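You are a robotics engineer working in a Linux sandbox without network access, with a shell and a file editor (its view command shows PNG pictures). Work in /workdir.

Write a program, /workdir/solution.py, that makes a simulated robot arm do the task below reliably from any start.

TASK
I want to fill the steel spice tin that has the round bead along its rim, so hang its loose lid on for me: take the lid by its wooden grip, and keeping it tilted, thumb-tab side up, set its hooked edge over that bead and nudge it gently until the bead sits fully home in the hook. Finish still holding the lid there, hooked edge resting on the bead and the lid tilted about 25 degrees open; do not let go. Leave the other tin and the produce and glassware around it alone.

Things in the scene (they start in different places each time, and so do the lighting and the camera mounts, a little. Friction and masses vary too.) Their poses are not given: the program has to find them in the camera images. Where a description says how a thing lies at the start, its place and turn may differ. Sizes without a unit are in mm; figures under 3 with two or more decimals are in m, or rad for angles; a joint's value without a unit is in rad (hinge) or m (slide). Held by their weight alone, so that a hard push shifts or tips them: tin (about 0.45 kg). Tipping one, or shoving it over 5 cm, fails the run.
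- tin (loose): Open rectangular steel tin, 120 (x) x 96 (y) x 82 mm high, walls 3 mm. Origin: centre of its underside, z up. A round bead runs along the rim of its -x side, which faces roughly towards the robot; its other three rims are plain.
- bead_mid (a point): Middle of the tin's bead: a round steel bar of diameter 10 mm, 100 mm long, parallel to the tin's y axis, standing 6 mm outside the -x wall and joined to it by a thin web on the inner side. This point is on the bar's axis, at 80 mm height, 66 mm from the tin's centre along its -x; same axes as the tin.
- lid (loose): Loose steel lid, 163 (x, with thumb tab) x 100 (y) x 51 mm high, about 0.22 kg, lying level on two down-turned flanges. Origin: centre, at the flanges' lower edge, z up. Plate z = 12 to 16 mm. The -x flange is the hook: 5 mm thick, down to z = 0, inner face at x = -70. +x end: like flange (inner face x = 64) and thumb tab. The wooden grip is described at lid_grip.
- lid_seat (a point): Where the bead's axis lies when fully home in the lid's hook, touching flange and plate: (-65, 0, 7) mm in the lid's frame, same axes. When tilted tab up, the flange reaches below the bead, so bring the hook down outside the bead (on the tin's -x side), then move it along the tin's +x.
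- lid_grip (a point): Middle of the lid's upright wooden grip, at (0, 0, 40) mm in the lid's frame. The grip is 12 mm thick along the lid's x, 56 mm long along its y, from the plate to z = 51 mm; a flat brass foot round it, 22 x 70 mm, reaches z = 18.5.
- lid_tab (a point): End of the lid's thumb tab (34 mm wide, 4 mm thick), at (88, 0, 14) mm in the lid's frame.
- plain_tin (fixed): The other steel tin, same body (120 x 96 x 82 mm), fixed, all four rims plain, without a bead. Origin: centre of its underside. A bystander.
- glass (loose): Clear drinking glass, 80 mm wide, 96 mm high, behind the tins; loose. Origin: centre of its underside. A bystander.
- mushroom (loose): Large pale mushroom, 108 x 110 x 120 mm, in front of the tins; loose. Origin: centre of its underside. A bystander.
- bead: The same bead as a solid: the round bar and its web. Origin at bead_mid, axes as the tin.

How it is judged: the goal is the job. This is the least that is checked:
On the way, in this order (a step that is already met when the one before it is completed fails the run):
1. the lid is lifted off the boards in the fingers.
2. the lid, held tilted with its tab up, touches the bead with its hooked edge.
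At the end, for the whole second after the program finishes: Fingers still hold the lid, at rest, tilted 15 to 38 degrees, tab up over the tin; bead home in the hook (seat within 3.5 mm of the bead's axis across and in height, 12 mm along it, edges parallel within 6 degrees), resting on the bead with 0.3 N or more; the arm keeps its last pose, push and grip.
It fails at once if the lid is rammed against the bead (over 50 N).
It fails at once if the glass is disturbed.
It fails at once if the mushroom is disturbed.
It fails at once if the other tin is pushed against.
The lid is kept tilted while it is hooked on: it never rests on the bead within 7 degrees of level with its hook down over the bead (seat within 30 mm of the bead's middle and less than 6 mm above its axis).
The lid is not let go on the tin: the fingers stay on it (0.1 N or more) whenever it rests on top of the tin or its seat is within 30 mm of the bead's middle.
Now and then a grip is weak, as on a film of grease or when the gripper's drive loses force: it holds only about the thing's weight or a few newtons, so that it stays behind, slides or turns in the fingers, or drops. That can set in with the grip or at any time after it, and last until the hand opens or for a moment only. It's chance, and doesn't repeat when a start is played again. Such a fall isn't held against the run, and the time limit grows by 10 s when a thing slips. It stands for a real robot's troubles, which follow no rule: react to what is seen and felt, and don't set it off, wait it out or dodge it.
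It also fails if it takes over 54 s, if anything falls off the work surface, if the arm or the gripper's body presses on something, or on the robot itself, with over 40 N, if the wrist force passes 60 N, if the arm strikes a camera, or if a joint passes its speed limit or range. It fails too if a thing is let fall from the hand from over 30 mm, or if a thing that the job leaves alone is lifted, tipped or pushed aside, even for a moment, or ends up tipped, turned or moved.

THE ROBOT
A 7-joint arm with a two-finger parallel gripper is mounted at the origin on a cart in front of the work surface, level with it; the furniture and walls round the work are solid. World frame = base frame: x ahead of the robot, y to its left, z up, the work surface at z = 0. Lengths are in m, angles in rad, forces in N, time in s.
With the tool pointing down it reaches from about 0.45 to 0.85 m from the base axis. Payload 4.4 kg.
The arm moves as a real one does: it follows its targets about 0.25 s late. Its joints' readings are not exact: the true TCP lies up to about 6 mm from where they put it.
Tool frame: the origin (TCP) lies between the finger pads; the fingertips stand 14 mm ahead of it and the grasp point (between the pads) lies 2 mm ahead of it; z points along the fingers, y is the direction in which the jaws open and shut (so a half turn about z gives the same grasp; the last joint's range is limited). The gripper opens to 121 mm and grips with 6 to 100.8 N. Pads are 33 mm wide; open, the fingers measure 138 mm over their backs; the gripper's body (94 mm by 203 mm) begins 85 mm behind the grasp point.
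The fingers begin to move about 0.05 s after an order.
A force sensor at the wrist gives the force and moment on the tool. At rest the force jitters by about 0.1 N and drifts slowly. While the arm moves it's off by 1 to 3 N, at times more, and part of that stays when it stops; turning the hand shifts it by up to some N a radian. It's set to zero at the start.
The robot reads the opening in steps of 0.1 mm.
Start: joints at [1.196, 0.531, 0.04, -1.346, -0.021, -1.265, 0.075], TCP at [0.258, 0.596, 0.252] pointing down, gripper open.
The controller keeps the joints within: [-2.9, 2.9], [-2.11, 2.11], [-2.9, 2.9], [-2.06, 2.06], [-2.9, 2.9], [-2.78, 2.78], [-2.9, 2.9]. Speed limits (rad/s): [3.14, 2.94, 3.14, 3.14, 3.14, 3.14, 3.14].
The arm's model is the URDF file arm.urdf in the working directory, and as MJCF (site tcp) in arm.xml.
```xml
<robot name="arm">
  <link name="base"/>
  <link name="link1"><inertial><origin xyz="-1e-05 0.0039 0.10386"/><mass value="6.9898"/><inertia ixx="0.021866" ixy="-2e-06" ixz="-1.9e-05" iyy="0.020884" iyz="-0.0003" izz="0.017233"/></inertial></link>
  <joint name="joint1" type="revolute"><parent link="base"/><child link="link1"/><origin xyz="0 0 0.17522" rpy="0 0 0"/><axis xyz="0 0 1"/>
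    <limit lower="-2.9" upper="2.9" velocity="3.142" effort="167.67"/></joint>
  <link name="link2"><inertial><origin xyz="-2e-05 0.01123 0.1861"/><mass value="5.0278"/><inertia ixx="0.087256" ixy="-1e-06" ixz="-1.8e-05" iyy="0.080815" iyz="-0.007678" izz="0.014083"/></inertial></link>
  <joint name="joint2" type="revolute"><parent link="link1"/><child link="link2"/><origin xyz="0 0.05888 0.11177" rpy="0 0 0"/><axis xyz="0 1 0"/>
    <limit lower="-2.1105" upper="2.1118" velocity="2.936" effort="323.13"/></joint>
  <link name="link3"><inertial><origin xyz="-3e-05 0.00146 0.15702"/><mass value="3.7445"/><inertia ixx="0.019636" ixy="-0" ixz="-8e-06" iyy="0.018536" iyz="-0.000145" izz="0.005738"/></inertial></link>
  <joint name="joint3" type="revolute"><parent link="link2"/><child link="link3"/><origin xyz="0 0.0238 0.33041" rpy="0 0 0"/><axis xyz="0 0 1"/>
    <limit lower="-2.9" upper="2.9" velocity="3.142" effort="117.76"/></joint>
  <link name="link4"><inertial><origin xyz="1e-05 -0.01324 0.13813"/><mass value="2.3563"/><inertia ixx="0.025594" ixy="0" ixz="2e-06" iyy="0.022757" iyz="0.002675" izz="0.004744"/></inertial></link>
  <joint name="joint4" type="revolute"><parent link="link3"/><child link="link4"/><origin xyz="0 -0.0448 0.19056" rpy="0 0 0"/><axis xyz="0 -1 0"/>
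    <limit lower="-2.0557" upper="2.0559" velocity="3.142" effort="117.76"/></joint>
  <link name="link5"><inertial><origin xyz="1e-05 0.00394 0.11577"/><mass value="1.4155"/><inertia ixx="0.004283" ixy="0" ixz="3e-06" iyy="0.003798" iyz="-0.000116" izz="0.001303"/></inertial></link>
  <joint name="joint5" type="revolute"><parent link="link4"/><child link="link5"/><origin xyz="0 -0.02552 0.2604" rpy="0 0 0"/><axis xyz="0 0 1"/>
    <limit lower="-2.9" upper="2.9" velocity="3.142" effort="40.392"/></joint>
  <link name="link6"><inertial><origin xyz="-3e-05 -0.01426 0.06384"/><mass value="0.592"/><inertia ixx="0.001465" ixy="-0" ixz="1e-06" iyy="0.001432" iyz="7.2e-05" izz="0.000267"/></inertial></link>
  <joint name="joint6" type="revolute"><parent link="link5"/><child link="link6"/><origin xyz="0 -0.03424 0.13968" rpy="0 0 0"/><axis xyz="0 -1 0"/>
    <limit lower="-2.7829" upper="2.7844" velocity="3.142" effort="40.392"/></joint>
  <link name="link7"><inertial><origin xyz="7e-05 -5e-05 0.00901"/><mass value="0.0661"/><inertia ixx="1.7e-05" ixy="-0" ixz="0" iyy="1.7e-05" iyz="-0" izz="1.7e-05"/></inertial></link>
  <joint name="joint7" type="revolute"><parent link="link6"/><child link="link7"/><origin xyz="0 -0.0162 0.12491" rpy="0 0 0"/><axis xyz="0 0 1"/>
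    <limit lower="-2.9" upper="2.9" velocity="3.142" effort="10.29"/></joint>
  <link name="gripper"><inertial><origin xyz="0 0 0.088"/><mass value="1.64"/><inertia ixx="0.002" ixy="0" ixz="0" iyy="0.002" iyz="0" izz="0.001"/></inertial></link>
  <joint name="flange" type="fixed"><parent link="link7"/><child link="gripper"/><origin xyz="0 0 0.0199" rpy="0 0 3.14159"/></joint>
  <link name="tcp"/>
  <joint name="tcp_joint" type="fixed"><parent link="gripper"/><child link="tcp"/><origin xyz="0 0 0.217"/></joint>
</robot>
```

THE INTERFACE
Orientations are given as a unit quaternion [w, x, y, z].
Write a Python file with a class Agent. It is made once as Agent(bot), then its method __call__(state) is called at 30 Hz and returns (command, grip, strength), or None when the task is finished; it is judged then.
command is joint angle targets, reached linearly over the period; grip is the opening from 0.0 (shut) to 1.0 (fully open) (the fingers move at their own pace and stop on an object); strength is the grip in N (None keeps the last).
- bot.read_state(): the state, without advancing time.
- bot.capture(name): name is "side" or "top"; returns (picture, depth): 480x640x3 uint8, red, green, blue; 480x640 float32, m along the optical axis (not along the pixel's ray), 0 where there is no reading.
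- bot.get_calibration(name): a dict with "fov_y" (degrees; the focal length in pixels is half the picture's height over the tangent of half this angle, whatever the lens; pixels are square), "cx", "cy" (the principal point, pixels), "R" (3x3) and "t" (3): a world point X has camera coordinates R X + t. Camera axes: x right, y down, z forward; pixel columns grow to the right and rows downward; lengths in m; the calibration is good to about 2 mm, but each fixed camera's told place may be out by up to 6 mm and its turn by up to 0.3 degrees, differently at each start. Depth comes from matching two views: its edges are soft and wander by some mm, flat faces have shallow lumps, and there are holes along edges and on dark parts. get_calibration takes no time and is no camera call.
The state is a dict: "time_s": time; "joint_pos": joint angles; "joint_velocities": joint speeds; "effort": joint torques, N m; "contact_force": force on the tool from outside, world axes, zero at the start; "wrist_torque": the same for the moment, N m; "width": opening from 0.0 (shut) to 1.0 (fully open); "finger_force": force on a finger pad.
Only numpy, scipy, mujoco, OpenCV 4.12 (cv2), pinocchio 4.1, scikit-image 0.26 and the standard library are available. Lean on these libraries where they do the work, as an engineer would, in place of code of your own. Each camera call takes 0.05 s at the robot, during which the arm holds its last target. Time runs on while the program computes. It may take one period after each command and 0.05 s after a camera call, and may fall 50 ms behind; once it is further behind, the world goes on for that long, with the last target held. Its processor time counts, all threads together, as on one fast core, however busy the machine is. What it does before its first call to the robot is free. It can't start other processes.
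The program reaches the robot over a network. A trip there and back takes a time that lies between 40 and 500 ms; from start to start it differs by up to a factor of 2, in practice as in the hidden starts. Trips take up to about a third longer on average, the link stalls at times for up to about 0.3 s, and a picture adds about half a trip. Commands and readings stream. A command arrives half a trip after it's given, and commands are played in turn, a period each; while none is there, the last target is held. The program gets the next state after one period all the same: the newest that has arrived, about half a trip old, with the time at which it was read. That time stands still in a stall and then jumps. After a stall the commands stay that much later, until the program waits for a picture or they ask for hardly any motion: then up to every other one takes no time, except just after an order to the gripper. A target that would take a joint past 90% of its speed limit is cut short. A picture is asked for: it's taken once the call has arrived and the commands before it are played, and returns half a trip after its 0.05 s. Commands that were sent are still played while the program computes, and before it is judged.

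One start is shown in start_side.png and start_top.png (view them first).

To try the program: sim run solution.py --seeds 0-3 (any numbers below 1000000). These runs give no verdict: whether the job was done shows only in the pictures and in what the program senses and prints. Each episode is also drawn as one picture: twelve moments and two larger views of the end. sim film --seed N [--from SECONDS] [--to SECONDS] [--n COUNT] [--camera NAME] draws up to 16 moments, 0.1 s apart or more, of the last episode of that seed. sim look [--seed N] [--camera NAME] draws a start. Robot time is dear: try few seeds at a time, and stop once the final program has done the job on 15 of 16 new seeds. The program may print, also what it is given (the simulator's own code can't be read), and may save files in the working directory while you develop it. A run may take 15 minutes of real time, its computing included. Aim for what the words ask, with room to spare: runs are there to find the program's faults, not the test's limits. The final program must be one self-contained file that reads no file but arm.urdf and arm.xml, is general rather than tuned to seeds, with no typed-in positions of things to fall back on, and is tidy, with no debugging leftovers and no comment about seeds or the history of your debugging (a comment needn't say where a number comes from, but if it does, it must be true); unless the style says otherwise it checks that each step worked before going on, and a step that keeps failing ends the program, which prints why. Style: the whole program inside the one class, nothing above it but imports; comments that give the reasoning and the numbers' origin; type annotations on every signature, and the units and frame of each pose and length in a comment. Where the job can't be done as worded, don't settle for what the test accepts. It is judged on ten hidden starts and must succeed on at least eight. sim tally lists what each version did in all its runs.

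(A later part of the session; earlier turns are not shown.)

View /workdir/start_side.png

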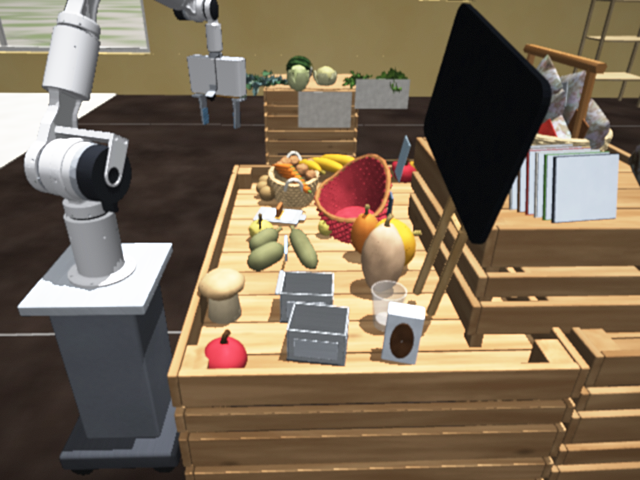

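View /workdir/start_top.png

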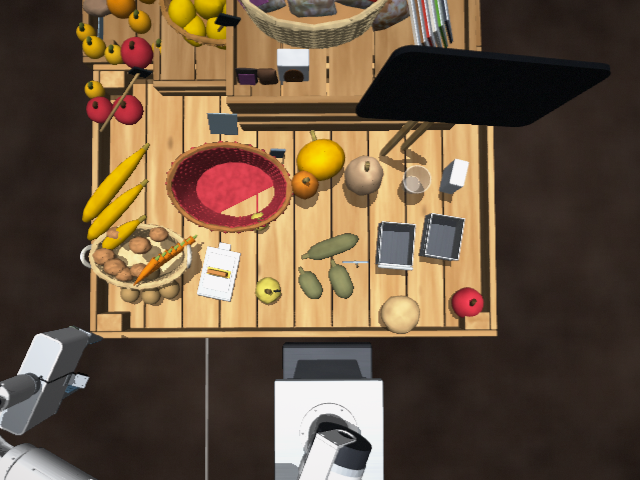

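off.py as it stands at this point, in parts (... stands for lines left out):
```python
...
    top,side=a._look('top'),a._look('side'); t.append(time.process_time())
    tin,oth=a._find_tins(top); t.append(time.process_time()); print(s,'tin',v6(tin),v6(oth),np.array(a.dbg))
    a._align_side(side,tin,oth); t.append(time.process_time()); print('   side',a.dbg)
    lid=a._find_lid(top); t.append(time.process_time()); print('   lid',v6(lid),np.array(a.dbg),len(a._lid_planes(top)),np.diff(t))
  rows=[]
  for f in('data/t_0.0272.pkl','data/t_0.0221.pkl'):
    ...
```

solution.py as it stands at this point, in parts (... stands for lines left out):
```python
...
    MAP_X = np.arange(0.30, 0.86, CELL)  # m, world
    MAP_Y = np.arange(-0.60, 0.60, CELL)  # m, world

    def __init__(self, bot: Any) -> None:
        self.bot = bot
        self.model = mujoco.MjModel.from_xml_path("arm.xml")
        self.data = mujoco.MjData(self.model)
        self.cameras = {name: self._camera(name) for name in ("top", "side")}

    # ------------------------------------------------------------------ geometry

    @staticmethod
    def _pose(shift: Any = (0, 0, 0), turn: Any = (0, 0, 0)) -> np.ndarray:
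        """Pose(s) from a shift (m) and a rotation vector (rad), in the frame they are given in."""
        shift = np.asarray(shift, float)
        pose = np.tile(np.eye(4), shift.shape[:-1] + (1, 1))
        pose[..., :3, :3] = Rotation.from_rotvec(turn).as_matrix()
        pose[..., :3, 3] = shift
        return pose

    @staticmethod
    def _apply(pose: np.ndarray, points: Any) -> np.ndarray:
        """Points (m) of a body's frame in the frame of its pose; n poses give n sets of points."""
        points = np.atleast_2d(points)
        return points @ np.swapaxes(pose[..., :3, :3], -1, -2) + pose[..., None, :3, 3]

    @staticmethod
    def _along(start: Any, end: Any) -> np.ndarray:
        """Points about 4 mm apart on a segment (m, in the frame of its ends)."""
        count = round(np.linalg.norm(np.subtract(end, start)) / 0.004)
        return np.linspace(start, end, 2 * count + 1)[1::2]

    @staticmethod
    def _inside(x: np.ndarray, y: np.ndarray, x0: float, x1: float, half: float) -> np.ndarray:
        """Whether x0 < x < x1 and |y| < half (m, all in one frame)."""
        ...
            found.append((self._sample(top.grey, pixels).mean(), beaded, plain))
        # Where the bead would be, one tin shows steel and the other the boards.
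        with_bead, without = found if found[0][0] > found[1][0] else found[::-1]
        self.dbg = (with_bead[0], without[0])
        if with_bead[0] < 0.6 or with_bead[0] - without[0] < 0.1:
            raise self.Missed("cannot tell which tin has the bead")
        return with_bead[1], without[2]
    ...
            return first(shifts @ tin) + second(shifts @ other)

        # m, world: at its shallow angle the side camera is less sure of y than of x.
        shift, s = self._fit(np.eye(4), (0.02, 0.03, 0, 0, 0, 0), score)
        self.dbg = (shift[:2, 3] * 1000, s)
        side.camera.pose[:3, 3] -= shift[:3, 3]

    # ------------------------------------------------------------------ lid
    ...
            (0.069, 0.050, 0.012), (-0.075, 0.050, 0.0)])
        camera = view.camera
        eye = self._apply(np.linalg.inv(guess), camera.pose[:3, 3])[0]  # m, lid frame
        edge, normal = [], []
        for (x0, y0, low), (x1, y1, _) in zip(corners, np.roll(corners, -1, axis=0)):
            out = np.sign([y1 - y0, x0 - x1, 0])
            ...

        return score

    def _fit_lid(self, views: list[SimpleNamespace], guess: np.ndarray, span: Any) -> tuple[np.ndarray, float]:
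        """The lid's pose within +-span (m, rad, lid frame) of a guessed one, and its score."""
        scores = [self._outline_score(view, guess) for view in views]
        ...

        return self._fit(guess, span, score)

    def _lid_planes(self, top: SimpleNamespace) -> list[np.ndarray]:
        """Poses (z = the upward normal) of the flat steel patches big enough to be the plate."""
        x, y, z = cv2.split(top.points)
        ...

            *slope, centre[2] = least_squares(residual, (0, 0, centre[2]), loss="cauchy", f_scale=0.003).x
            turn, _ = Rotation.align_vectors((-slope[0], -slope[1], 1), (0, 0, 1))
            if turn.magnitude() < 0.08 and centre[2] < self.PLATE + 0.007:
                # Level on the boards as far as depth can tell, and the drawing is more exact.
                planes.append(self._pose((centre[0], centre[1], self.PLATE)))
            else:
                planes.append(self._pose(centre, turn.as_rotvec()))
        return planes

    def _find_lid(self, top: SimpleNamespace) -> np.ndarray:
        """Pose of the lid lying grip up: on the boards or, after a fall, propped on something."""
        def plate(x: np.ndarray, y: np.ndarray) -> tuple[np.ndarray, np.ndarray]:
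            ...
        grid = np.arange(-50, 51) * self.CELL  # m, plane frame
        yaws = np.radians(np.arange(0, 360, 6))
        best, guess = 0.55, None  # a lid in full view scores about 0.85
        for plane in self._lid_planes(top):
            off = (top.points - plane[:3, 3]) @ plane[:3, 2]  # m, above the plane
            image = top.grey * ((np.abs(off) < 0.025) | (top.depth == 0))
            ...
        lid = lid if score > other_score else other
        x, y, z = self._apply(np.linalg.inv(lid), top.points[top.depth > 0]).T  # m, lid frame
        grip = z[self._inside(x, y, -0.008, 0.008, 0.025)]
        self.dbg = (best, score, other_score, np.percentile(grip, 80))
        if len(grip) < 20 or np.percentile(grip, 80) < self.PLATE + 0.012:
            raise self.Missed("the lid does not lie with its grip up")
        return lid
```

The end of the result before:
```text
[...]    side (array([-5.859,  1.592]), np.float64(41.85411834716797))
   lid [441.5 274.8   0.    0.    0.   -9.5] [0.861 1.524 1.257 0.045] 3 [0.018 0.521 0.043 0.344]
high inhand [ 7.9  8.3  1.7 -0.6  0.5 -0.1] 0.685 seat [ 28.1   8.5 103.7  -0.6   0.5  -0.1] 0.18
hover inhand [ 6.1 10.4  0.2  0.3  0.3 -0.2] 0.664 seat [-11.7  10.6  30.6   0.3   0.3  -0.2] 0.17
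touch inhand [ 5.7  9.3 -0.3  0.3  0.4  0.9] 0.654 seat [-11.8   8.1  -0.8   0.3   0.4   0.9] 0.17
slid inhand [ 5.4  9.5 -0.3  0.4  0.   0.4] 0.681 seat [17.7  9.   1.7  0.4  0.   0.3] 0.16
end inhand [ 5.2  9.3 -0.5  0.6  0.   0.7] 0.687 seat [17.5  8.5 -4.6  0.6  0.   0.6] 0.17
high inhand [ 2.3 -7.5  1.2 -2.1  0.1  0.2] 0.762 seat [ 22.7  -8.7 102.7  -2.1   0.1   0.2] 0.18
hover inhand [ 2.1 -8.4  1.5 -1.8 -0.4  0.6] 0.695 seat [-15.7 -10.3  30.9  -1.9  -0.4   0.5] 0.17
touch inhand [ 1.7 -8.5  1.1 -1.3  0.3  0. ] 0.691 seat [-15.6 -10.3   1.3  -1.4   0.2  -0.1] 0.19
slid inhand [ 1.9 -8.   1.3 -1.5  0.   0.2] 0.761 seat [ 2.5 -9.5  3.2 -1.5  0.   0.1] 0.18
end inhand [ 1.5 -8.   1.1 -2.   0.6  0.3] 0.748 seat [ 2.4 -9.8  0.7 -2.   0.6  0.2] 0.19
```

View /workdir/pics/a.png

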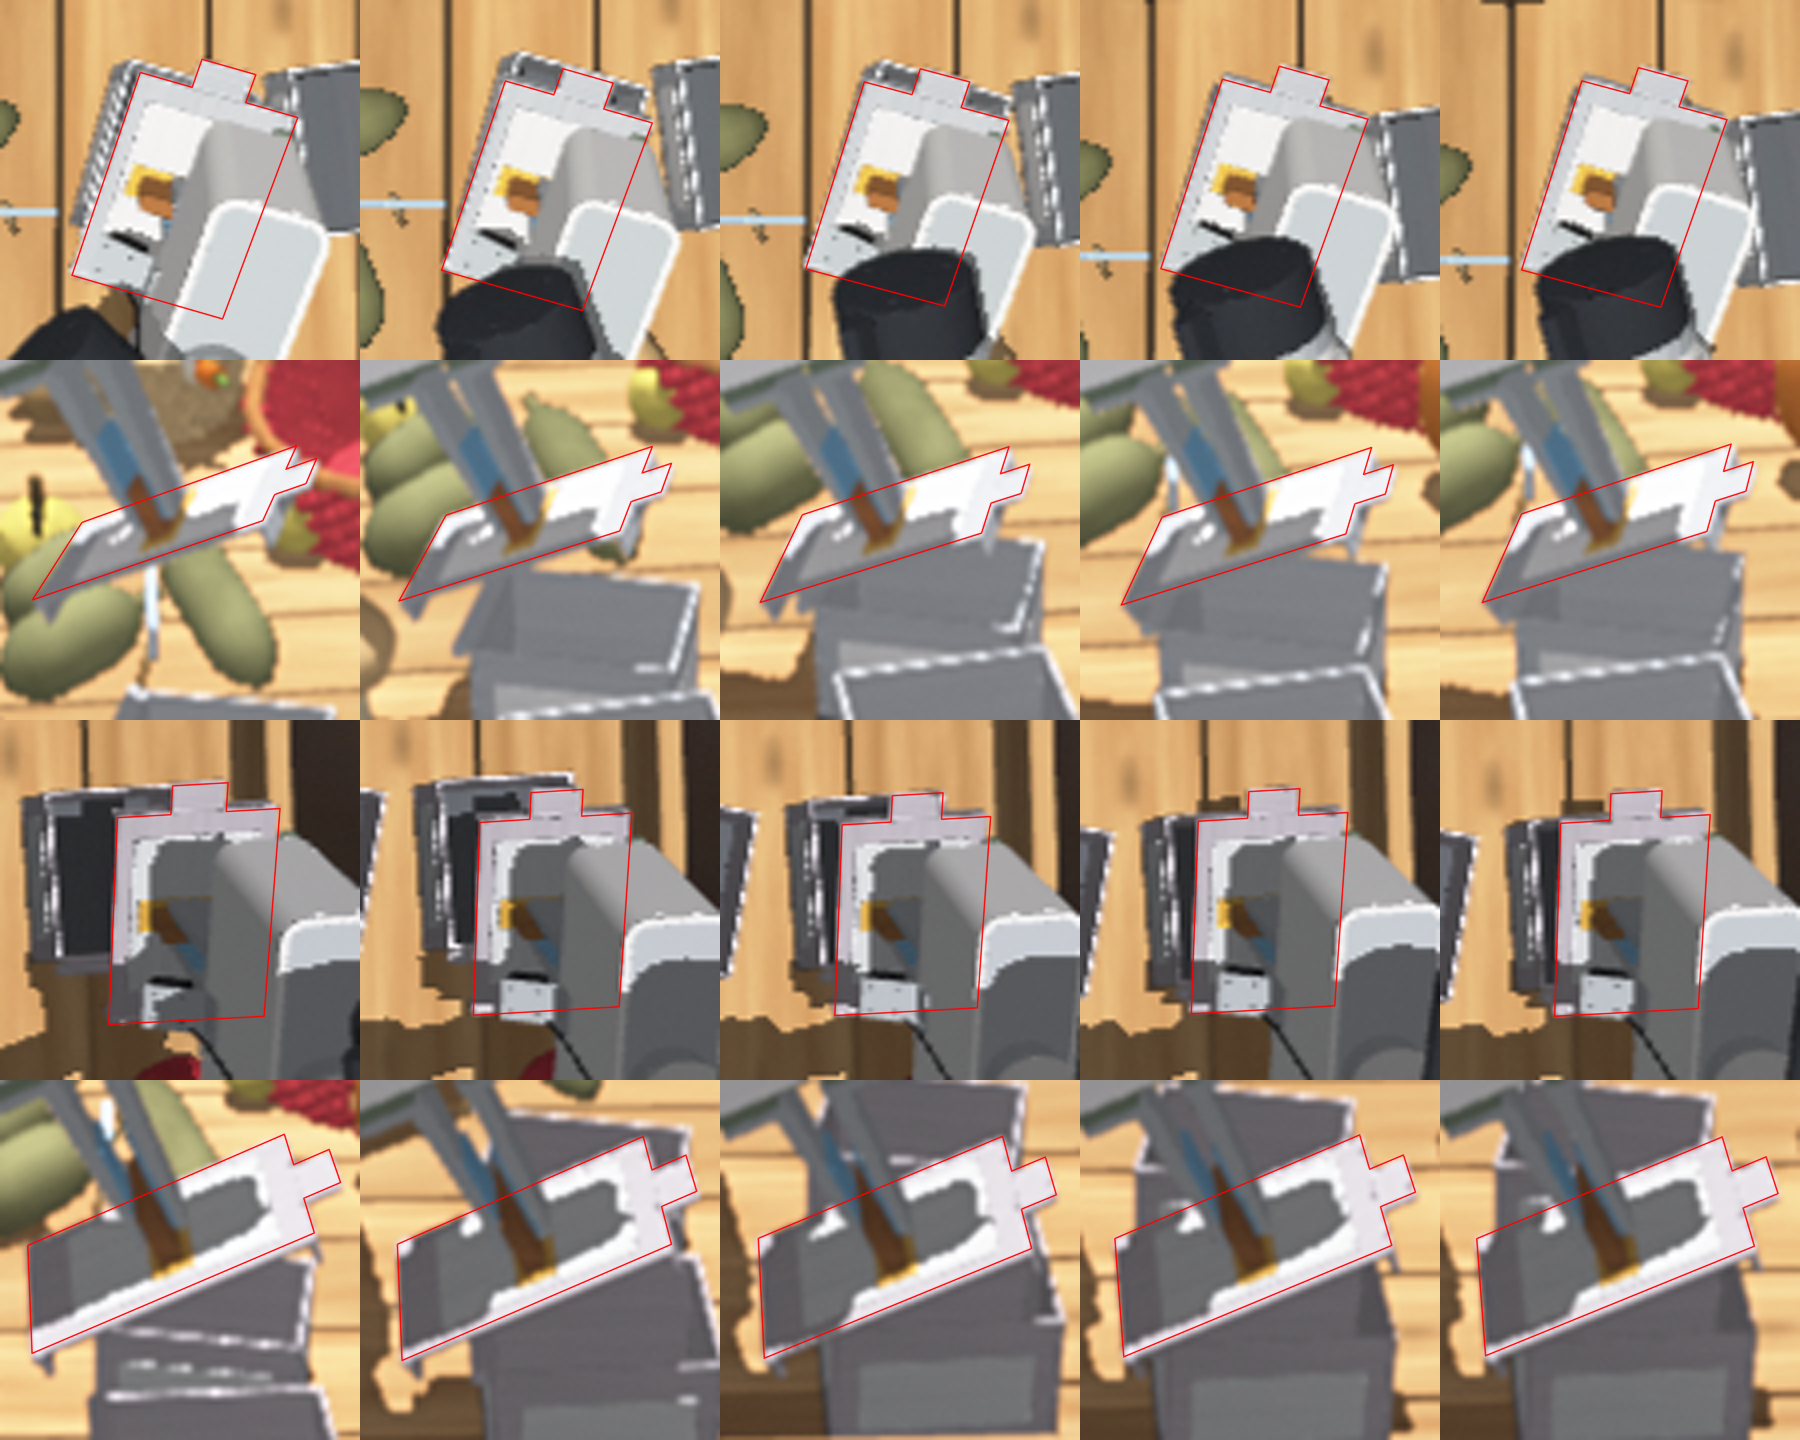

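```bash
cd /workdir; python - <<'E'
s=open('solution.py').read()
def rep(a,b):
    global s
    assert s.count(a)==1,a
    s=s.replace(a,b)
rep("        self.dbg = (with_bead[0], without[0])\n","")
rep("        self.dbg = (shift[:2, 3] * 1000, s)\n","")
rep("shift, s = self._fit","shift, _ = self._fit")
rep("        self.dbg = (best, score, other_score, np.percentile(grip, 80))\n","")
rep('''    def __init__(self, bot: Any) -> None:
''','''    # Joint 3 is held here (rad). Swinging the elbow out moves the shoulder away from the tin;
    # without that, the tilted hand is too near the base for the elbow's range.
    SWIVEL = -1.0
    GRASP_HEIGHT = 0.041  # m, lid frame: TCP height, with the fingertips 8.5 mm above the foot
    OPENING = 0.054  # m: 21 mm on either side of the grip, more than camera and arm can be out
    GRIP = 50.0  # N
    CARRY = 0.16  # m, world: height of the carried lid; produce and mushroom reach about 0.135
    # m, tin frame: how far outside its home the hook comes down. The tilted flange needs 3.5 mm
    # to pass the bead; much more would bring it near the mushroom.
    STANDOFF = 0.008
    # N: the push kept on the bead. The tilted plate is a wedge, and a few times this slides the tin.
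    REST = 2.0
    LAST_RETRY = 50.0  # s: later than this, another attempt cannot end in time

    def __init__(self, bot: Any) -> None:
''')
rep('''for name in ("top", "side")}
''','''for name in ("top", "side")}
        self.limits = self.model.jnt_range - np.sign(self.model.jnt_range) * 0.02  # rad
        self.states: deque[dict] = deque(maxlen=8)  # the latest distinct readings
        self.fresh = True  # false while the link stalls
        self.target = np.zeros(7)  # rad, the commanded joints
        self.opening = self.OPENING  # m, commanded
        self.strength = self.GRIP  # N, commanded
        self.holding = False  # whether the grip is being watched
        self.tin = np.eye(4)  # pose of the beaded tin
        self.grasp = np.eye(4)  # pose of the tool in the lid's frame, as planned
        self.hold = np.eye(4)  # the same as seen over the tin, camera and arm errors included
        self.job = self._job()

    def __call__(self, state: dict) -> tuple[np.ndarray, float, float] | None:
        self.fresh = not self.states or state["time_s"] > self.states[-1]["time_s"]
        if self.fresh:
            self.states.append(state)
        try:
            next(self.job)
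        except StopIteration:
            return None
        except (self.Failed, self.Slipped, self.Missed) as reason:
            print(f"Stopped: {reason}.")
            return None
        return self.target.copy(), self.opening / self.STROKE, self.strength
''')
# outline: brightness at the top edge, greyness at the silhouette
a=s.index("        edge, normal = [], []"); b=s.index("    def _fit_lid")
s=s[:a]+'''        upper, outer, normal = [], [], []
        for (x0, y0, low), (x1, y1, _) in zip(corners, np.roll(corners, -1, axis=0)):
            out = np.sign([y1 - y0, x0 - x1, 0])
            points = self._along((x0, y0, self.PLATE), (x1, y1, self.PLATE))
            (a, b, c), _ = self._project(
                camera, self._apply(guess, [points[0], points[-1], points[0] + 0.01 * out]))
            across = np.array([a[1] - b[1], b[0] - a[0]]) / np.linalg.norm(b - a)
            normal.append(np.tile(across * np.sign(across @ (c - a)), (len(points), 1)))
            upper.append(points)
            # A side face turned to the camera puts the silhouette at its lower edge.
            facing = out @ (eye - points[0]) > 0
            outer.append(points - (0, 0, (self.PLATE - low) * facing))
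        upper, outer = np.vstack(upper), np.vstack(outer)  # m, lid frame
        normal = np.vstack(normal)  # px, pointing outwards

        # Leave out what the hand hides: there something is over 35 mm nearer than the lid.
        nearest = cv2.erode(np.where(view.depth > 0, view.depth, np.float32(9)), np.ones((5, 5)))
        pixels, depth = self._project(camera, self._apply(guess[None], upper))
        seen = (self._sample(nearest, pixels) > depth - 0.035)[0]
        if not seen.any():
            raise self.Missed("the lid is hidden")
        upper, outer, normal = upper[seen], outer[seen], normal[seen]
        grey = cv2.GaussianBlur(view.grey, (0, 0), 0.6)

        def score(poses: np.ndarray) -> np.ndarray:
            top_edge, _ = self._project(camera, self._apply(poses, upper))
            pixels, depth = self._project(camera, self._apply(poses, outer))
            total = 0
            for side in (-1, 1):
                # Brightness ends at the top face's edge and greyness at the silhouette. Depth is
                # soft there, so it is read further off; it tells these edges from the tin's.
                step = side * normal
                off = self._sample(view.depth, pixels + 3 * step) - depth  # m
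                total -= side * (self._sample(view.steel, top_edge + 0.7 * step) / 100
                                 + self._sample(grey, pixels + 0.7 * step)
                                 + 0.5 * np.exp(-(off / 0.02) ** 2))
            return total.sum(axis=1) / len(seen)

        return score

'''+s[b:]
rep("def _lid_planes(self, top: SimpleNamespace) -> list","def _lid_planes(self, top: SimpleNamespace, fallen: bool) -> list")
rep('''            if turn.magnitude() < 0.08 and centre[2] < self.PLATE + 0.007:
                # Level on the boards as far as depth can tell, and the drawing is more exact.
                planes.append(self._pose((centre[0], centre[1], self.PLATE)))
            else:
                planes.append(self._pose(centre, turn.as_rotvec()))
''','''            if fallen and (turn.magnitude() > 0.2 or centre[2] > self.PLATE + 0.01):
                planes.append(self._pose(centre, turn.as_rotvec()))
            elif centre[2] < 2 * self.PLATE + 0.01:
                # Lying on the boards: the drawing gives the plane more exactly than depth does.
                planes.append(self._pose((centre[0], centre[1], self.PLATE)))
''')
rep("def _find_lid(self, top: SimpleNamespace) -> np","def _find_lid(self, top: SimpleNamespace, fallen: bool) -> np")
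rep("self._lid_planes(top):","self._lid_planes(top, fallen):")
s+='''
    def _see_held_lid(self) -> np.ndarray:
        """Update the hold from both cameras; returns the lid's move in it (pose, lid frame)."""
        views = [self._look(name) for name in self.cameras]
        expected = self._tool(self.states[-1]["joint_pos"]) @ np.linalg.inv(self.hold)
        # The flat pads leave the lid free to turn mainly about its x, the jaws' direction.
        lid, score = self._fit_lid(views, expected, (0.02, 0.025, 0.018, 0.25, 0.1, 0.06))
        if score < 0.4:  # a lid that is found scores about 0.7
            raise self.Slipped("the lid is not where the fingers should hold it")
        change = np.linalg.inv(expected) @ lid
        turn = Rotation.from_matrix(change[:3, :3]).as_rotvec()
        # The fit's turn is good to a degree or so: only a clear turn beats the arm's own reading.
        change = self._pose(change[:3, 3], turn * (np.abs(turn) > np.radians(2.5)))
        self.hold = np.linalg.inv(change) @ self.hold
        return change

    def _check_not_sliding(self) -> None:
        """Look at the held lid again, and make sure that it has stayed put in the fingers."""
        change = self._see_held_lid()
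        turned = Rotation.from_matrix(change[:3, :3]).magnitude()
        if np.linalg.norm(change[:3, 3]) > 0.005 or turned > np.radians(4):
            raise self.Slipped("the lid moves in the fingers")

    # ------------------------------------------------------------------ arm

    def _tool(self, joints: np.ndarray) -> np.ndarray:
        """Pose of the tool at these joint angles (rad)."""
        self.data.qpos[:] = joints
        mujoco.mj_kinematics(self.model, self.data)
        pose = np.eye(4)
        pose[:3, :3] = self.data.site("tcp").xmat.reshape(3, 3)
        pose[:3, 3] = self.data.site("tcp").xpos
        return pose

    def _solve(self, goal: np.ndarray, start: np.ndarray) -> np.ndarray:
        """Joint angles (rad) for a tool pose, by Newton steps that leave joint 3 as it starts."""
        joints, free, jacobian = start.copy(), np.arange(7) != 2, np.zeros((6, 7))
        for _ in range(60):
            pose = self._tool(joints)
            turn = Rotation.from_matrix(goal[:3, :3] @ pose[:3, :3].T).as_rotvec()
            error = np.r_[goal[:3, 3] - pose[:3, 3], turn]
            if np.abs(error).max() < 1e-5:
                return joints
            mujoco.mj_comPos(self.model, self.data)
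            mujoco.mj_jacSite(self.model, self.data, jacobian[:3], jacobian[3:], self.model.site("tcp").id)
            step = np.linalg.lstsq(jacobian[:, free], error)[0]
            joints[free] += step / max(1, np.abs(step).max() / 0.3)
        raise self.Failed("a pose is out of the arm's reach")

    def _posture(self, goal: np.ndarray) -> np.ndarray:
        """Joint angles (rad) for a tool pose, with the elbow up and swung out."""
        # Start near the answer, hand down and already turned the right way.
        start = np.array([np.arctan2(goal[1, 3], goal[0, 3]) + 0.65, 0.7, self.SWIVEL, -1.7, 0.7, -1.1, 0])
        turn = self._tool(start)[:3, :3].T @ goal[:3, :3]
        start[6] = np.arctan2(turn[1, 0], turn[0, 0])
        joints = self._solve(goal, start)
        joints[6] = (joints[6] + np.pi) % (2 * np.pi) - np.pi
        return joints

    def _between(self, start: np.ndarray, end: np.ndarray, share: float) -> np.ndarray:
        """Joint angles (rad) part of the way along a straight line of the TCP between two postures.

        The hand's turn follows the blend of the joints, so the last joint goes round the right way.
        """
        blend = start + share * (end - start)
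        pose = self._tool(blend)
        pose[:3, 3] = (1 - share) * self._tool(start)[:3, 3] + share * self._tool(end)[:3, 3]
        return self._solve(pose, blend)

    def _margin(self, postures: list[np.ndarray]) -> float:
        """The least distance (rad) of any joint from its limit on the way through these postures."""
        path = np.array([self._between(a, b, share)
                         for a, b in zip(postures, postures[1:]) for share in np.linspace(0, 1, 6)])
        return min((path - self.limits[:, 0]).min(), (self.limits[:, 1] - path).min())

    def _mean(self, key: str, count: int = 8) -> Any:
        """The mean of the latest readings of one sensor."""
        return np.mean([state[key] for state in list(self.states)[-count:]], axis=0)

    def _on_grip(self) -> bool:
        """Whether the fingers stand as far apart as the 12 mm wooden grip is thick."""
        return abs(self._mean("width", 2) * self.STROKE - 0.012) < 0.003

    def _grip_trouble(self) -> str | None:
        """What is felt to be wrong with the grip, if anything."""
        if self.holding and not self._on_grip():
            return "the lid has left the fingers or turned in them"
        if self.holding and self._mean("finger_force") < 0.3 * self.GRIP:
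            return "the grip has gone weak"
        return None

    def _wait(self, duration: float) -> Steps:
        """Hold the target for a time (s), watching the grip."""
        for _ in range(round(duration / self.PERIOD)):
            yield
            if trouble := self._grip_trouble():
                raise self.Slipped(trouble)

    def _settle(self) -> Steps:
        """Wait until the lagging arm is within 0.5 mm of its target, for at most 1.5 s."""
        for _ in range(round(1.5 / self.PERIOD)):
            off = self._tool(self.target) - self._tool(self.states[-1]["joint_pos"])
            if np.linalg.norm(off[:3, 3]) < 0.0005 and np.abs(off[:3, :3]).max() < 0.005:
                return
            yield from self._wait(self.PERIOD)

    def _move(self, goal: np.ndarray, limit: float = 25.0) -> Steps:
        """Move the TCP straight to a tool pose; a change in force over the limit (N) stops it."""
        start, end = self.target, self._posture(goal)
        if self._margin([start, end]) < 0:
            raise self.Failed("a move would take a joint past its limit")
        # A minimum-jerk move peaks at 5.77 d / T^2 and 1.875 d / T: kept to 0.6 m/s^2 and 1.8 rad/s.
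        distance = np.linalg.norm(goal[:3, 3] - self._tool(start)[:3, 3])  # m
        duration = max(np.sqrt(5.77 * distance / 0.6), 1.875 * np.abs(end - start).max() / 1.8, 0.3)
        force = self._mean("contact_force")  # N, world
        phase, pace, trouble = 0.0, 1.0, None
        while phase < 1 and pace > 0:
            phase = min(phase + pace * self.PERIOD / duration, 1)
            self.target = self._between(start, end, phase ** 3 * (10 - 15 * phase + 6 * phase ** 2))
            yield
            # Only a growing force counts: a move that ends a contact is not blocked.
            now = self._mean("contact_force", 2)
            if np.linalg.norm(now - force) > limit and np.linalg.norm(now) > np.linalg.norm(force):
                self.target = self.states[-1]["joint_pos"].copy()
                raise self.Missed("the hand or the lid ran into something")
            if trouble := trouble or self._grip_trouble():
                pace -= self.PERIOD / 0.5  # brake over 0.5 s: a jolt would throw a weakly held lid
        if trouble:
            raise self.Slipped(trouble)

    def _shift(self, step: np.ndarray) -> None:
        """Shift the target by a small step (m, world)."""
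        joints = self._solve(self._pose(step) @ self._tool(self.target), self.target)
        self.target = np.clip(joints, *self.limits.T)

    def _creep(self, velocity: np.ndarray, reach: float, key: str, axis: np.ndarray, rise: float) -> Steps:
        """Move slowly (m/s, world) until a wrist reading rises along an axis (world) by `rise`.

        Returns whether that happened within the reach (m).
        """
        zero = self._mean(key)  # the sensor's offset changes with every faster move
        travelled = 0.0  # m
        while (self._mean(key, 3) - zero) @ axis < rise:
            if travelled > reach:
                return False
            if self.fresh:  # no advance while the link stalls, since nothing is felt then
                self._shift(velocity * self.PERIOD)
                travelled += np.linalg.norm(velocity) * self.PERIOD
            yield from self._wait(self.PERIOD)
        return True

    def _raised(self, tool: np.ndarray) -> np.ndarray:
        """The tool pose straight above this one at which the lid clears the things on the boards."""
        return self._pose((0, 0, max(self.CARRY + self.GRASP_HEIGHT - tool[2, 3], 0))) @ tool

    # ------------------------------------------------------------------ the job

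    def _hooked(self, outside: float, above: float, hold: np.ndarray) -> np.ndarray:
        """Tool pose with the lid tilted and its seat outside and above the bead (m, tin frame).

        The hold is the tool's pose in the lid's frame.
        """
        seat = self._pose(np.add(self.BEAD, (-outside, 0, above)), (0, -self.TILT, 0))  # tin frame
        return self.tin @ seat @ self._pose(np.negative(self.SEAT)) @ hold

    def _over_tin(self, hold: np.ndarray) -> np.ndarray:
        """Tool pose with the tilted lid at carrying height over the bead, for a hold (lid frame)."""
        return self._hooked(self.STANDOFF, self.CARRY - self.BEAD[2], hold)

    def _plan_grasp(self, lid: np.ndarray, top: SimpleNamespace) -> np.ndarray:
        """A tool pose (lid frame) on the grip of the lid (pose) that is clear and works to the end."""
        points = top.points[(top.depth > 0) & (top.points[..., 2] > 0.03)]  # m, world
        points = points[np.linalg.norm(points - lid[:3, 3], axis=1) < 0.3]
        # Upright is best. Leaning about the jaws' direction moves the wrist along the bead, which
        # can give the elbow room or take the gripper's body away from a neighbour.
        for lean in np.radians([0, 10, -10, 20, -20]):
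            options = []
            for sign in (1, -1):
                grasp = self._pose((0, 0, self.GRASP_HEIGHT + 0.008 * abs(lean)), (lean, 0, 0))
                grasp[:3, :3] = grasp[:3, :3] @ [[0, sign, 0], [sign, 0, 0], [0, 0, -1]]
                # m, tool frame: the gripper's body with its side bracket, as the cameras show it.
                x, y, z = self._apply(np.linalg.inv(lid @ grasp), points).T
                if np.count_nonzero(self._inside(x, y, -0.064, 0.036, 0.106) & (z < -0.09)) > 20:
                    continue
                poses = [lid @ grasp, self._raised(lid @ grasp), self._over_tin(grasp),
                         self._hooked(0.02, 0, grasp)]  # further out than needed, for corrections
                try:
                    postures = [self._posture(pose) for pose in poses]
                    if self._margin(postures) > 0.02:
                        options.append((max(abs(joints[6]) for joints in postures), sign, grasp))
                except self.Failed:
                    continue
            if options:
                return min(options)[2]
        raise self.Failed("no grasp on the lid is clear and within reach")

    def _take(self, lid: np.ndarray) -> Steps:
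        """With the open fingers over the lid (pose), grip it and lift it to carrying height."""
        tool = lid @ self.grasp
        yield from self._move(tool, limit=12.0)
        yield from self._settle()
        # Closing centres the lid. It is done softly, and the arm gives way if the lid is blocked.
        jaw, zero = tool[:3, 1], self._mean("contact_force")
        self.opening, self.strength = 0.0, 15.0
        for _ in range(round(2.5 / self.PERIOD)):
            yield
            if self._on_grip() and self._mean("finger_force", 2) > 0.5:
                break
            push = (self._mean("contact_force", 2) - zero) @ jaw  # N
            if abs(push) > 4:
                self._shift(jaw * np.sign(push) * 0.008 * self.PERIOD)
        else:
            raise self.Missed("the fingers did not close on the grip")
        self.strength = self.GRIP
        yield from self._wait(0.4)
        self.holding, self.hold = True, self.grasp
        yield from self._wait(self.PERIOD)
        # A lid that stays behind lets the fingers shut, which the move notices.
        yield from self._move(self._raised(self._tool(self.target)))

    def _fetch(self, lid: np.ndarray, top: SimpleNamespace) -> Steps:
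        """Go to the lid (pose), as seen in the top view, and take it."""
        self.grasp = self._plan_grasp(lid, top)
        tool = lid @ self.grasp
        near = tool @ self._pose((0, 0, -0.04))  # fingertips clear of the grip's top
        yield from self._move(self._raised(near))
        yield from self._move(near)
        yield from self._settle()
        yield from self._take(lid)

    def _hang(self) -> Steps:
        """From carrying height, bring the lid's hook over the bead, nudge it home and rest it."""
        # Cameras and arm are each out by several mm. Seeing the held lid next to the tin, in the
        # same cameras, cancels both. The first look is from above the mushroom's height.
        yield from self._move(self._over_tin(self.hold))
        yield from self._settle()
        self._see_held_lid()
        moved = self.grasp @ np.linalg.inv(self.hold)  # pose, frame of the lid as it was grasped
        if moved[2, 3] < -0.012 or Rotation.from_matrix(moved[:3, :3]).magnitude() > np.radians(12):
            raise self.Slipped("the lid has slid or turned too far in the fingers")
        yield from self._move(self._over_tin(self.hold))
        # The hook's lower edge is 10.6 mm below the seat, so here it is 4 mm above the bead's top.
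        yield from self._move(self._hooked(self.STANDOFF, 0.02, self.hold), limit=8.0)
        yield from self._settle()
        self._check_not_sliding()

        # World directions: along the plate towards the tab, along the bead, and out of the plate.
        slope, bead, normal = (self.tin @ self._pose(turn=(0, -self.TILT, 0)))[:3, :3].T
        # Down outside the bead, with the plate just off it: resting on it would drag the tin along.
        gap = 0.003  # m, between plate and bead
        above = (gap - self.STANDOFF * np.sin(self.TILT)) / np.cos(self.TILT)  # m, tin frame
        zero = self._mean("contact_force")  # N, world
        yield from self._move(self._hooked(self.STANDOFF, 0.02, self.hold))
        for height in np.linspace(0.02, above, 3)[1:]:
            yield from self._move(self._hooked(self.STANDOFF, height, self.hold), limit=5.0)
        yield from self._settle()
        yield from self._wait(0.25)
        if (self._mean("contact_force") - zero) @ normal > 2.5:
            raise self.Missed("the lid met the tin before its hook was down")

        # The tin slides at under 1 N, which is lost in the force reading. The moment shows it
        # well: 0.25 m from the sensor it gives about 0.2 N m, against 0.01 N m of noise.
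        reach = self.STANDOFF / np.cos(self.TILT) + 0.008  # m
        if not (yield from self._creep(0.004 * slope, reach, "wrist_torque", bead, 0.05)):
            raise self.Missed("the hook did not meet the bead")
        yield from self._wait(0.5)

        # With the flange against the bead, lower the plate onto it.
        zero = self._mean("contact_force")
        if not (yield from self._creep(-0.0015 * normal, gap + 0.006, "contact_force", normal, 0.9)):
            raise self.Missed("the plate did not meet the bead")
        for _ in range(6):
            yield from self._wait(0.6)
            push = (self._mean("contact_force") - zero) @ normal  # N
            if 0.6 * self.REST < push < 2 * self.REST:
                break
            self._shift(normal * (push - self.REST) / 10e3)  # the arm gives about 1 mm per 10 N
        else:
            raise self.Missed("the push on the bead does not settle")

        self._check_not_sliding()
        yield from self._wait(0.3)
        if (self._mean("contact_force") - zero) @ normal < 0.4 * self.REST:
            raise self.Missed("the lid does not stay on the bead")

    def _withdraw(self) -> Steps:
        """Rise to carrying height, at first along the fingers, which also unhooks the lid."""
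        tool = self._tool(self.target)
        if tool[2, 3] < self._raised(tool)[2, 3] - 0.015:
            yield from self._move(tool @ self._pose((0, 0, -0.015)))
        yield from self._move(self._raised(self._tool(self.target)))

    def _set_down(self, place: np.ndarray) -> Steps:
        """Lay the lid on the boards at its first place (pose), by touch, and open the fingers."""
        tool = place @ self.grasp
        up = np.array([0.0, 0.0, 1.0])
        near = self._pose(0.022 * up) @ tool  # room for a lid that hangs low in the fingers
        if np.linalg.norm((self._tool(self.target) - tool)[:2, 3]) > 0.02:
            yield from self._withdraw()
            yield from self._move(self._raised(tool))
        if self._tool(self.target)[2, 3] > near[2, 3]:
            yield from self._move(near)
        yield from self._settle()
        # If nothing is felt, the lid was never raised or slides freely: it is down either way.
        reach = self._tool(self.target)[2, 3] - tool[2, 3] + 0.003  # m
        if (yield from self._creep(-0.01 * up, reach, "contact_force", up, 1.5)):
            self.target = self.states[-1]["joint_pos"].copy()
        yield from self._wait(0.2)

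    def _release(self) -> Steps:
        """Open the fingers, and check that they did."""
        self.holding, self.opening, self.strength = False, self.OPENING, self.GRIP
        for _ in range(round(3 / self.PERIOD)):
            yield
            if self._mean("width", 2) * self.STROKE > self.OPENING - 0.005:
                return
        raise self.Failed("the fingers do not open")

    def _job(self) -> Steps:
        """Find the things, then take the lid and hang it on, trying again after a slip or a miss."""
        self.target = self.states[-1]["joint_pos"].copy()
        aside = self._tool(self.target)  # tool pose at the start, out of both cameras' way
        for tries_left in (2, 1, 0):
            try:
                top = self._look("top")
                self.tin, other = self._find_tins(top)
                place = self._find_lid(top, fallen=False)  # pose of the lid at the start
                break
            except self.Missed:
                if not tries_left:
                    raise
        self._align_side(self._look("side"), self.tin, other)

        start = self._fetch(place, top)
        for tries_left in (4, 3, 2, 1, 0):
            try:
                yield from start
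                yield from self._hang()
                print("The lid is held open, with the bead home in its hook.")
                return
            except (self.Slipped, self.Missed) as trouble:
                if not tries_left or self.states[-1]["time_s"] > self.LAST_RETRY:
                    raise
                print(f"Trying again: {trouble}.")
                start = self._recover(isinstance(trouble, self.Slipped), place, aside)

    def _recover(self, slipped: bool, place: np.ndarray, aside: np.ndarray) -> Steps:
        """Get back to holding the lid firmly at carrying height, with the tin's pose renewed.

        `place` is the lid's pose at the start and `aside` a tool pose clear of the cameras' view.
        """
        def in_fingers() -> bool:
            return self.opening == 0 and 0.006 < self._mean("width", 2) * self.STROKE < 0.03

        lifted, self.holding = self.holding, False
        if lifted and in_fingers() and not slipped:
            # The grip is sound; only the tin is not where it was thought to be.
            self.holding = True
            yield from self._withdraw()
            yield from self._move(self._raised(place @ self.grasp))
            yield from self._settle()
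            self._renew_tin()
            return
        if lifted and in_fingers():
            self.strength = 2 * self.GRIP
            yield from self._set_down(place)
            if in_fingers():
                yield from self._release()
                self._renew_tin()
                yield from self._take(place)
                return
        yield from self._release()
        yield from self._withdraw()
        yield from self._move(aside)
        yield from self._settle()
        self._renew_tin()
        top = self._look("top")
        yield from self._fetch(self._find_lid(top, fallen=True), top)

    def _renew_tin(self) -> None:
        """Find the tin again, as it may have been nudged; if the lid hides it, its last pose stands."""
        try:
            tin, _ = self._find_tins(self._look("top"))
        except self.Missed:
            return
        if np.linalg.norm((tin - self.tin)[:3, 3]) < 0.05:  # any further, and it is the other tin
            self.tin = tin
'''
open('solution.py','w').write(s)
E
sed -i 's/; print(s,.tin.,v6(tin),v6(oth),np.array(a.dbg))/; print(s,"tin",v6(tin),v6(oth))/; s/; print(.   side.,a.dbg)//; s/a._find_lid(top)/a._find_lid(top,False)/; s/np.array(a.dbg),len(a._lid_planes(top))/v6(a._find_lid(top,True))/' off.py
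OMP_NUM_THREADS=1 python off.py
cat > plan.py <<'E'
from off import *
from types import SimpleNamespace
a=solution.Agent(Bot(load(0))); top=a._look('top'); rng=np.random.default_rng(0); q0=load(0)['st']['joint_pos']
top=SimpleNamespace(points=np.zeros((2,2,3)),depth=np.zeros((2,2)))
out=[]
for i in range(500):
    a.tin=a._pose((rng.uniform(.525,.6),rng.choice([rng.uniform(-.22,-.16),rng.uniform(-.37,-.31)]),0),(0,0,rng.uniform(-.35,.35)))
    lid=a._pose((rng.uniform(.39,.54),rng.uniform(.24,.32),0),(0,0,rng.uniform(-np.pi,np.pi))); t=time.process_time()
    try: g=a._plan_grasp(lid,top)
    except Exception as e: print('FAIL',v6(a.tin),v6(lid),e); continue
    t=time.process_time()-t
    P=[q0]+[a._posture(p) for p in(a._raised(lid@g),lid@g,a._raised(lid@g),a._over_tin(g),a._hooked(.008,0,g))]
    sp=0;zmin=9;xmax=0
    for k in(0,3):
        s,e=P[k],P[k+1]; d=np.linalg.norm((a._tool(s)-a._tool(e))[:3,3]); T=max(np.sqrt(5.77*d/.6),1.875*abs(e-s).max()/1.8)
        u=np.linspace(0,1,25); Q=np.array([a._between(s,e,x**3*(10-15*x+6*x*x)) for x in u]); sp=max(sp,abs(np.diff(Q,axis=0)).max()*24/T)
    C=np.array([a._apply(a._tool(q)@np.linalg.inv(g),[(x,y,0) for x in(-.075,.075) for y in(-.05,.05)]) for q in Q])
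    out.append((np.degrees(np.arccos(-g[2,2])),a._margin(P),sp,T,C[...,2].min(),C[...,0].max(),t,min(abs(q[5]) for q in list(Q)+P)))
out=np.array(out); print(np.percentile(out,[0,5,50,95,100],axis=0)); print((out[:,0]>1).mean())
E
python plan.py
```

```text
0 tin [ 538.3 -191.7    0.     0.     0.   -15.7] [ 548.3 -328.1    0.     0.     0.     7.2]
   lid [429.9 295.4   0.    0.    0.  156.7] [429.9 295.4   0.    0.    0.  156.7] [0.017 0.499 0.035 0.194]
1 tin [ 561.7 -353.7    0.     0.     0.    14.1] [ 573.5 -183.9    0.     0.     0.    -3. ]
   lid [411.7 305.5   0.    0.    0.   -6.7] [411.7 305.5   0.    0.    0.   -6.7] [0.014 0.446 0.036 0.288]
2 tin [ 557.6 -183.1    0.     0.     0.   -13.2] [ 577.4 -324.     0.     0.     0.   -14.2]
   lid [434.3 290.    0.    0.    0.   32.4] [434.3 290.    0.    0.    0.   32.4] [0.019 0.506 0.037 0.271]
3 tin [ 557.3 -350.4    0.     0.     0.     3.1] [ 556.2 -205.8    0.     0.     0.   -10.9]
   lid [485.7 277.8   0.    0.    0.  177.8] [485.7 277.8   0.    0.    0.  177.8] [0.014 0.436 0.033 0.179]
4 tin [ 586.8 -203.9    0.     0.     0.   -13.8] [ 565.6 -358.5    0.     0.     0.   -10.7]
   lid [436.4 305.1   0.    0.    0.  162.1] [436.4 305.1   0.    0.    0.  162.1] [0.013 0.451 0.033 0.252]
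5 tin [ 539.4 -348.8    0.     0.     0.    -7. ] [ 584.7 -183.3    0.     0.     0.   -14.8]
   lid [ 521.6  290.6    0.    -0.    -0.  -106.1] [ 521.6  290.6    0.    -0.    -0.  -106.1] [0.02  0.476 0.036 0.182]
6 tin [ 559.2 -194.5    0.     0.     0.    -4. ] [ 586.3 -339.2    0.     0.     0.    -5.3]
   lid [420.9 260.    0.    0.    0.  -19.6] [420.9 260.    0.    0.    0.  -19.6] [0.013 0.462 0.034 0.315]
7 tin [ 548.5 -334.5    0.     0.     0.    -8.8] [ 567.4 -175.9    0.     0.     0.    10.4]
   lid [441.6 274.5   0.    0.    0.   -9.7] [441.6 274.5   0.    0.    0.   -9.7] [0.013 0.457 0.034 0.284]
high inhand [ 7.6  8.5  0.9 -0.3  0.9 -0.2] 0.632 seat [ 27.9   8.9 103.4  -0.3   0.9  -0.2] 0.21
hover inhand [ 7.5 11.  -0.4  0.5  0.6 -0.4] 0.635 seat [-10.3  11.3  30.2   0.4   0.6  -0.4] 0.2
touch inhand [ 5.8  9.7 -1.1  1.   1.3  0.9] 0.661 seat [-11.4   8.4  -0.6   1.    1.3   0.9] 0.2
slid inhand [ 6.1  9.6 -0.9  0.8  0.5  0.2] 0.651 seat [18.4  9.3  1.6  0.8  0.5  0.1] 0.18
end inhand [ 6.   9.8 -0.8  0.7  0.2 -0. ] 0.657 seat [18.3  9.7 -4.7  0.7  0.2 -0.1] 0.19
high inhand [ 2.4 -6.9 -0.1 -0.8  0.3  0.3] 0.762 seat [ 22.9  -8.3 101.7  -0.9   0.3   0.2] 0.21
hover inhand [ 2.2 -7.7  0.3 -0.4  0.3  0.1] 0.689 seat [-15.5  -9.3  30.6  -0.4   0.3   0. ] 0.22
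touch inhand [ 1.9 -7.9  0.4 -0.1  0.5 -0. ] 0.691 seat [-15.3  -9.9   0.8  -0.2   0.4  -0.1] 0.26
slid inhand [ 1.9 -7.  -0.4 -0.1 -0.2 -0.4] 0.755 seat [ 2.5 -8.1  1.2 -0.1 -0.2 -0.5] 0.26
end inhand [ 1.4 -7.5 -0.1  0.   0.8  0.3] 0.747 seat [ 2.3 -9.6 -0.2 -0.   0.8  0.2] 0.27
FAIL [ 534.3 -334.8    0.     0.     0.     2.2] [511.5 284.8   0.    0.    0.  -76.2] no grasp on the lid is clear and within reach
FAIL [ 577.2 -211.8    0.     0.     0.     8.7] [525.2 267.3   0.   -0.   -0.  -94. ] no grasp on the lid is clear and within reach
FAIL [ 539.4 -323.6    0.     0.     0.    12.9] [449.8 263.5   0.    0.    0.  -80.2] no grasp on the lid is clear and within reach
FAIL [ 559.5 -174.7    0.     0.     0.     8.4] [437.6 311.2   0.    0.    0.  -84.3] no grasp on the lid is clear and within reach
FAIL [ 540.  -217.9    0.     0.     0.    12.7] [408.6 307.8   0.    0.    0.  -87.1] no grasp on the lid is clear and within reach
FAIL [ 540.9 -212.2    0.     0.     0.    -3.9] [513.  311.6   0.   -0.   -0.  -98.5] no grasp on the lid is clear and within reach
FAIL [ 545.8 -337.3    0.     0.     0.     6.3] [392.  253.    0.    0.    0.  -74.2] no grasp on the lid is clear and within reach
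FAIL [ 525.1 -349.9    0.     0.     0.    17.5] [ 399.2  283.6    0.    -0.    -0.  -100. ] no grasp on the lid is clear and within reach
FAIL [ 548.1 -328.3    0.     0.     0.     1.2] [487.7 302.9   0.    0.    0.  -74.3] no grasp on the lid is clear and within reach
FAIL [ 565.5 -215.7    0.     0.     0.    19.1] [ 507.5  278.5    0.    -0.    -0.  -109.3] no grasp on the lid is clear and within reach
FAIL [ 533.1 -330.6    0.     0.     0.    18.8] [399.6 300.8   0.   -0.   -0.  -97.7] no grasp on the lid is clear and within reach
FAIL [ 593.5 -364.1    0.     0.     0.     4.7] [ 511.7  286.5    0.    -0.    -0.  -107.5] no grasp on the lid is clear and within reach
FAIL [ 550.2 -169.6    0.     0.     0.    13.5] [414.7 251.6   0.   -0.   -0.  -95.3] no grasp on the lid is clear and within reach
FAIL [ 533.3 -209.6    0.     0.     0.   -10.9] [ 484.1  249.6    0.    -0.    -0.  -103.3] no grasp on the lid is clear and within reach
FAIL [ 562.5 -205.     0.     0.     0.    10.1] [431.9 294.5   0.    0.    0.  -80.4] no grasp on the lid is clear and within reach
FAIL [ 549.8 -338.3    0.     0.     0.    18.3] [511.2 299.5   0.    0.    0.  -73.2] no grasp on the lid is clear and within reach
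FAIL [ 546.  -215.3    0.     0.     0.    15.9] [445.  267.7   0.    0.    0.  -85.5] no grasp on the lid is clear and within reach
FAIL [ 579.2 -161.4    0.     0.     0.    16. ] [402.3 294.2   0.    0.    0.  -80.6] no grasp on the lid is clear and within reach
FAIL [ 573.2 -219.2    0.     0.     0.     4.8] [ 481.   306.9    0.    -0.    -0.  -104.3] no grasp on the lid is clear and within reach
FAIL [ 536.3 -191.5    0.     0.     0.    -7.1] [478.8 309.    0.   -0.   -0.  -97.7] no grasp on the lid is clear and within reach
FAIL [ 534.  -361.4    0.     0.     0.    -6.3] [412.2 311.4   0.    0.    0.  -87.5] no grasp on the lid is clear and within reach
FAIL [ 527.8 -192.3    0.     0.     0.    -7.9] [418.1 302.7   0.    0.    0.  -79.1] no grasp on the lid is clear and within reach
FAIL [ 590.1 -171.9    0.     0.     0.    19.6] [538.6 259.5   0.   -0.   -0.  -90.2] no grasp on the lid is clear and within reach
FAIL [ 584.5 -184.5    0.     0.     0.     6.5] [442.6 283.3   0.    0.    0.  -73.6] no grasp on the lid is clear and within reach
[[ 0.     0.02   0.932  1.955  0.133  0.584  0.008  0.375]
 [ 0.     0.065  0.974  2.057  0.144  0.594  0.008  0.657]
 [ 0.     0.199  1.451  2.379  0.146  0.625  0.009  0.912]
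 [10.     0.351  1.867  2.898  0.149  0.66   0.019  1.079]
 [20.     0.441  2.05   3.37   0.149  0.668  0.05   1.128]]
0.058823529411764705
```

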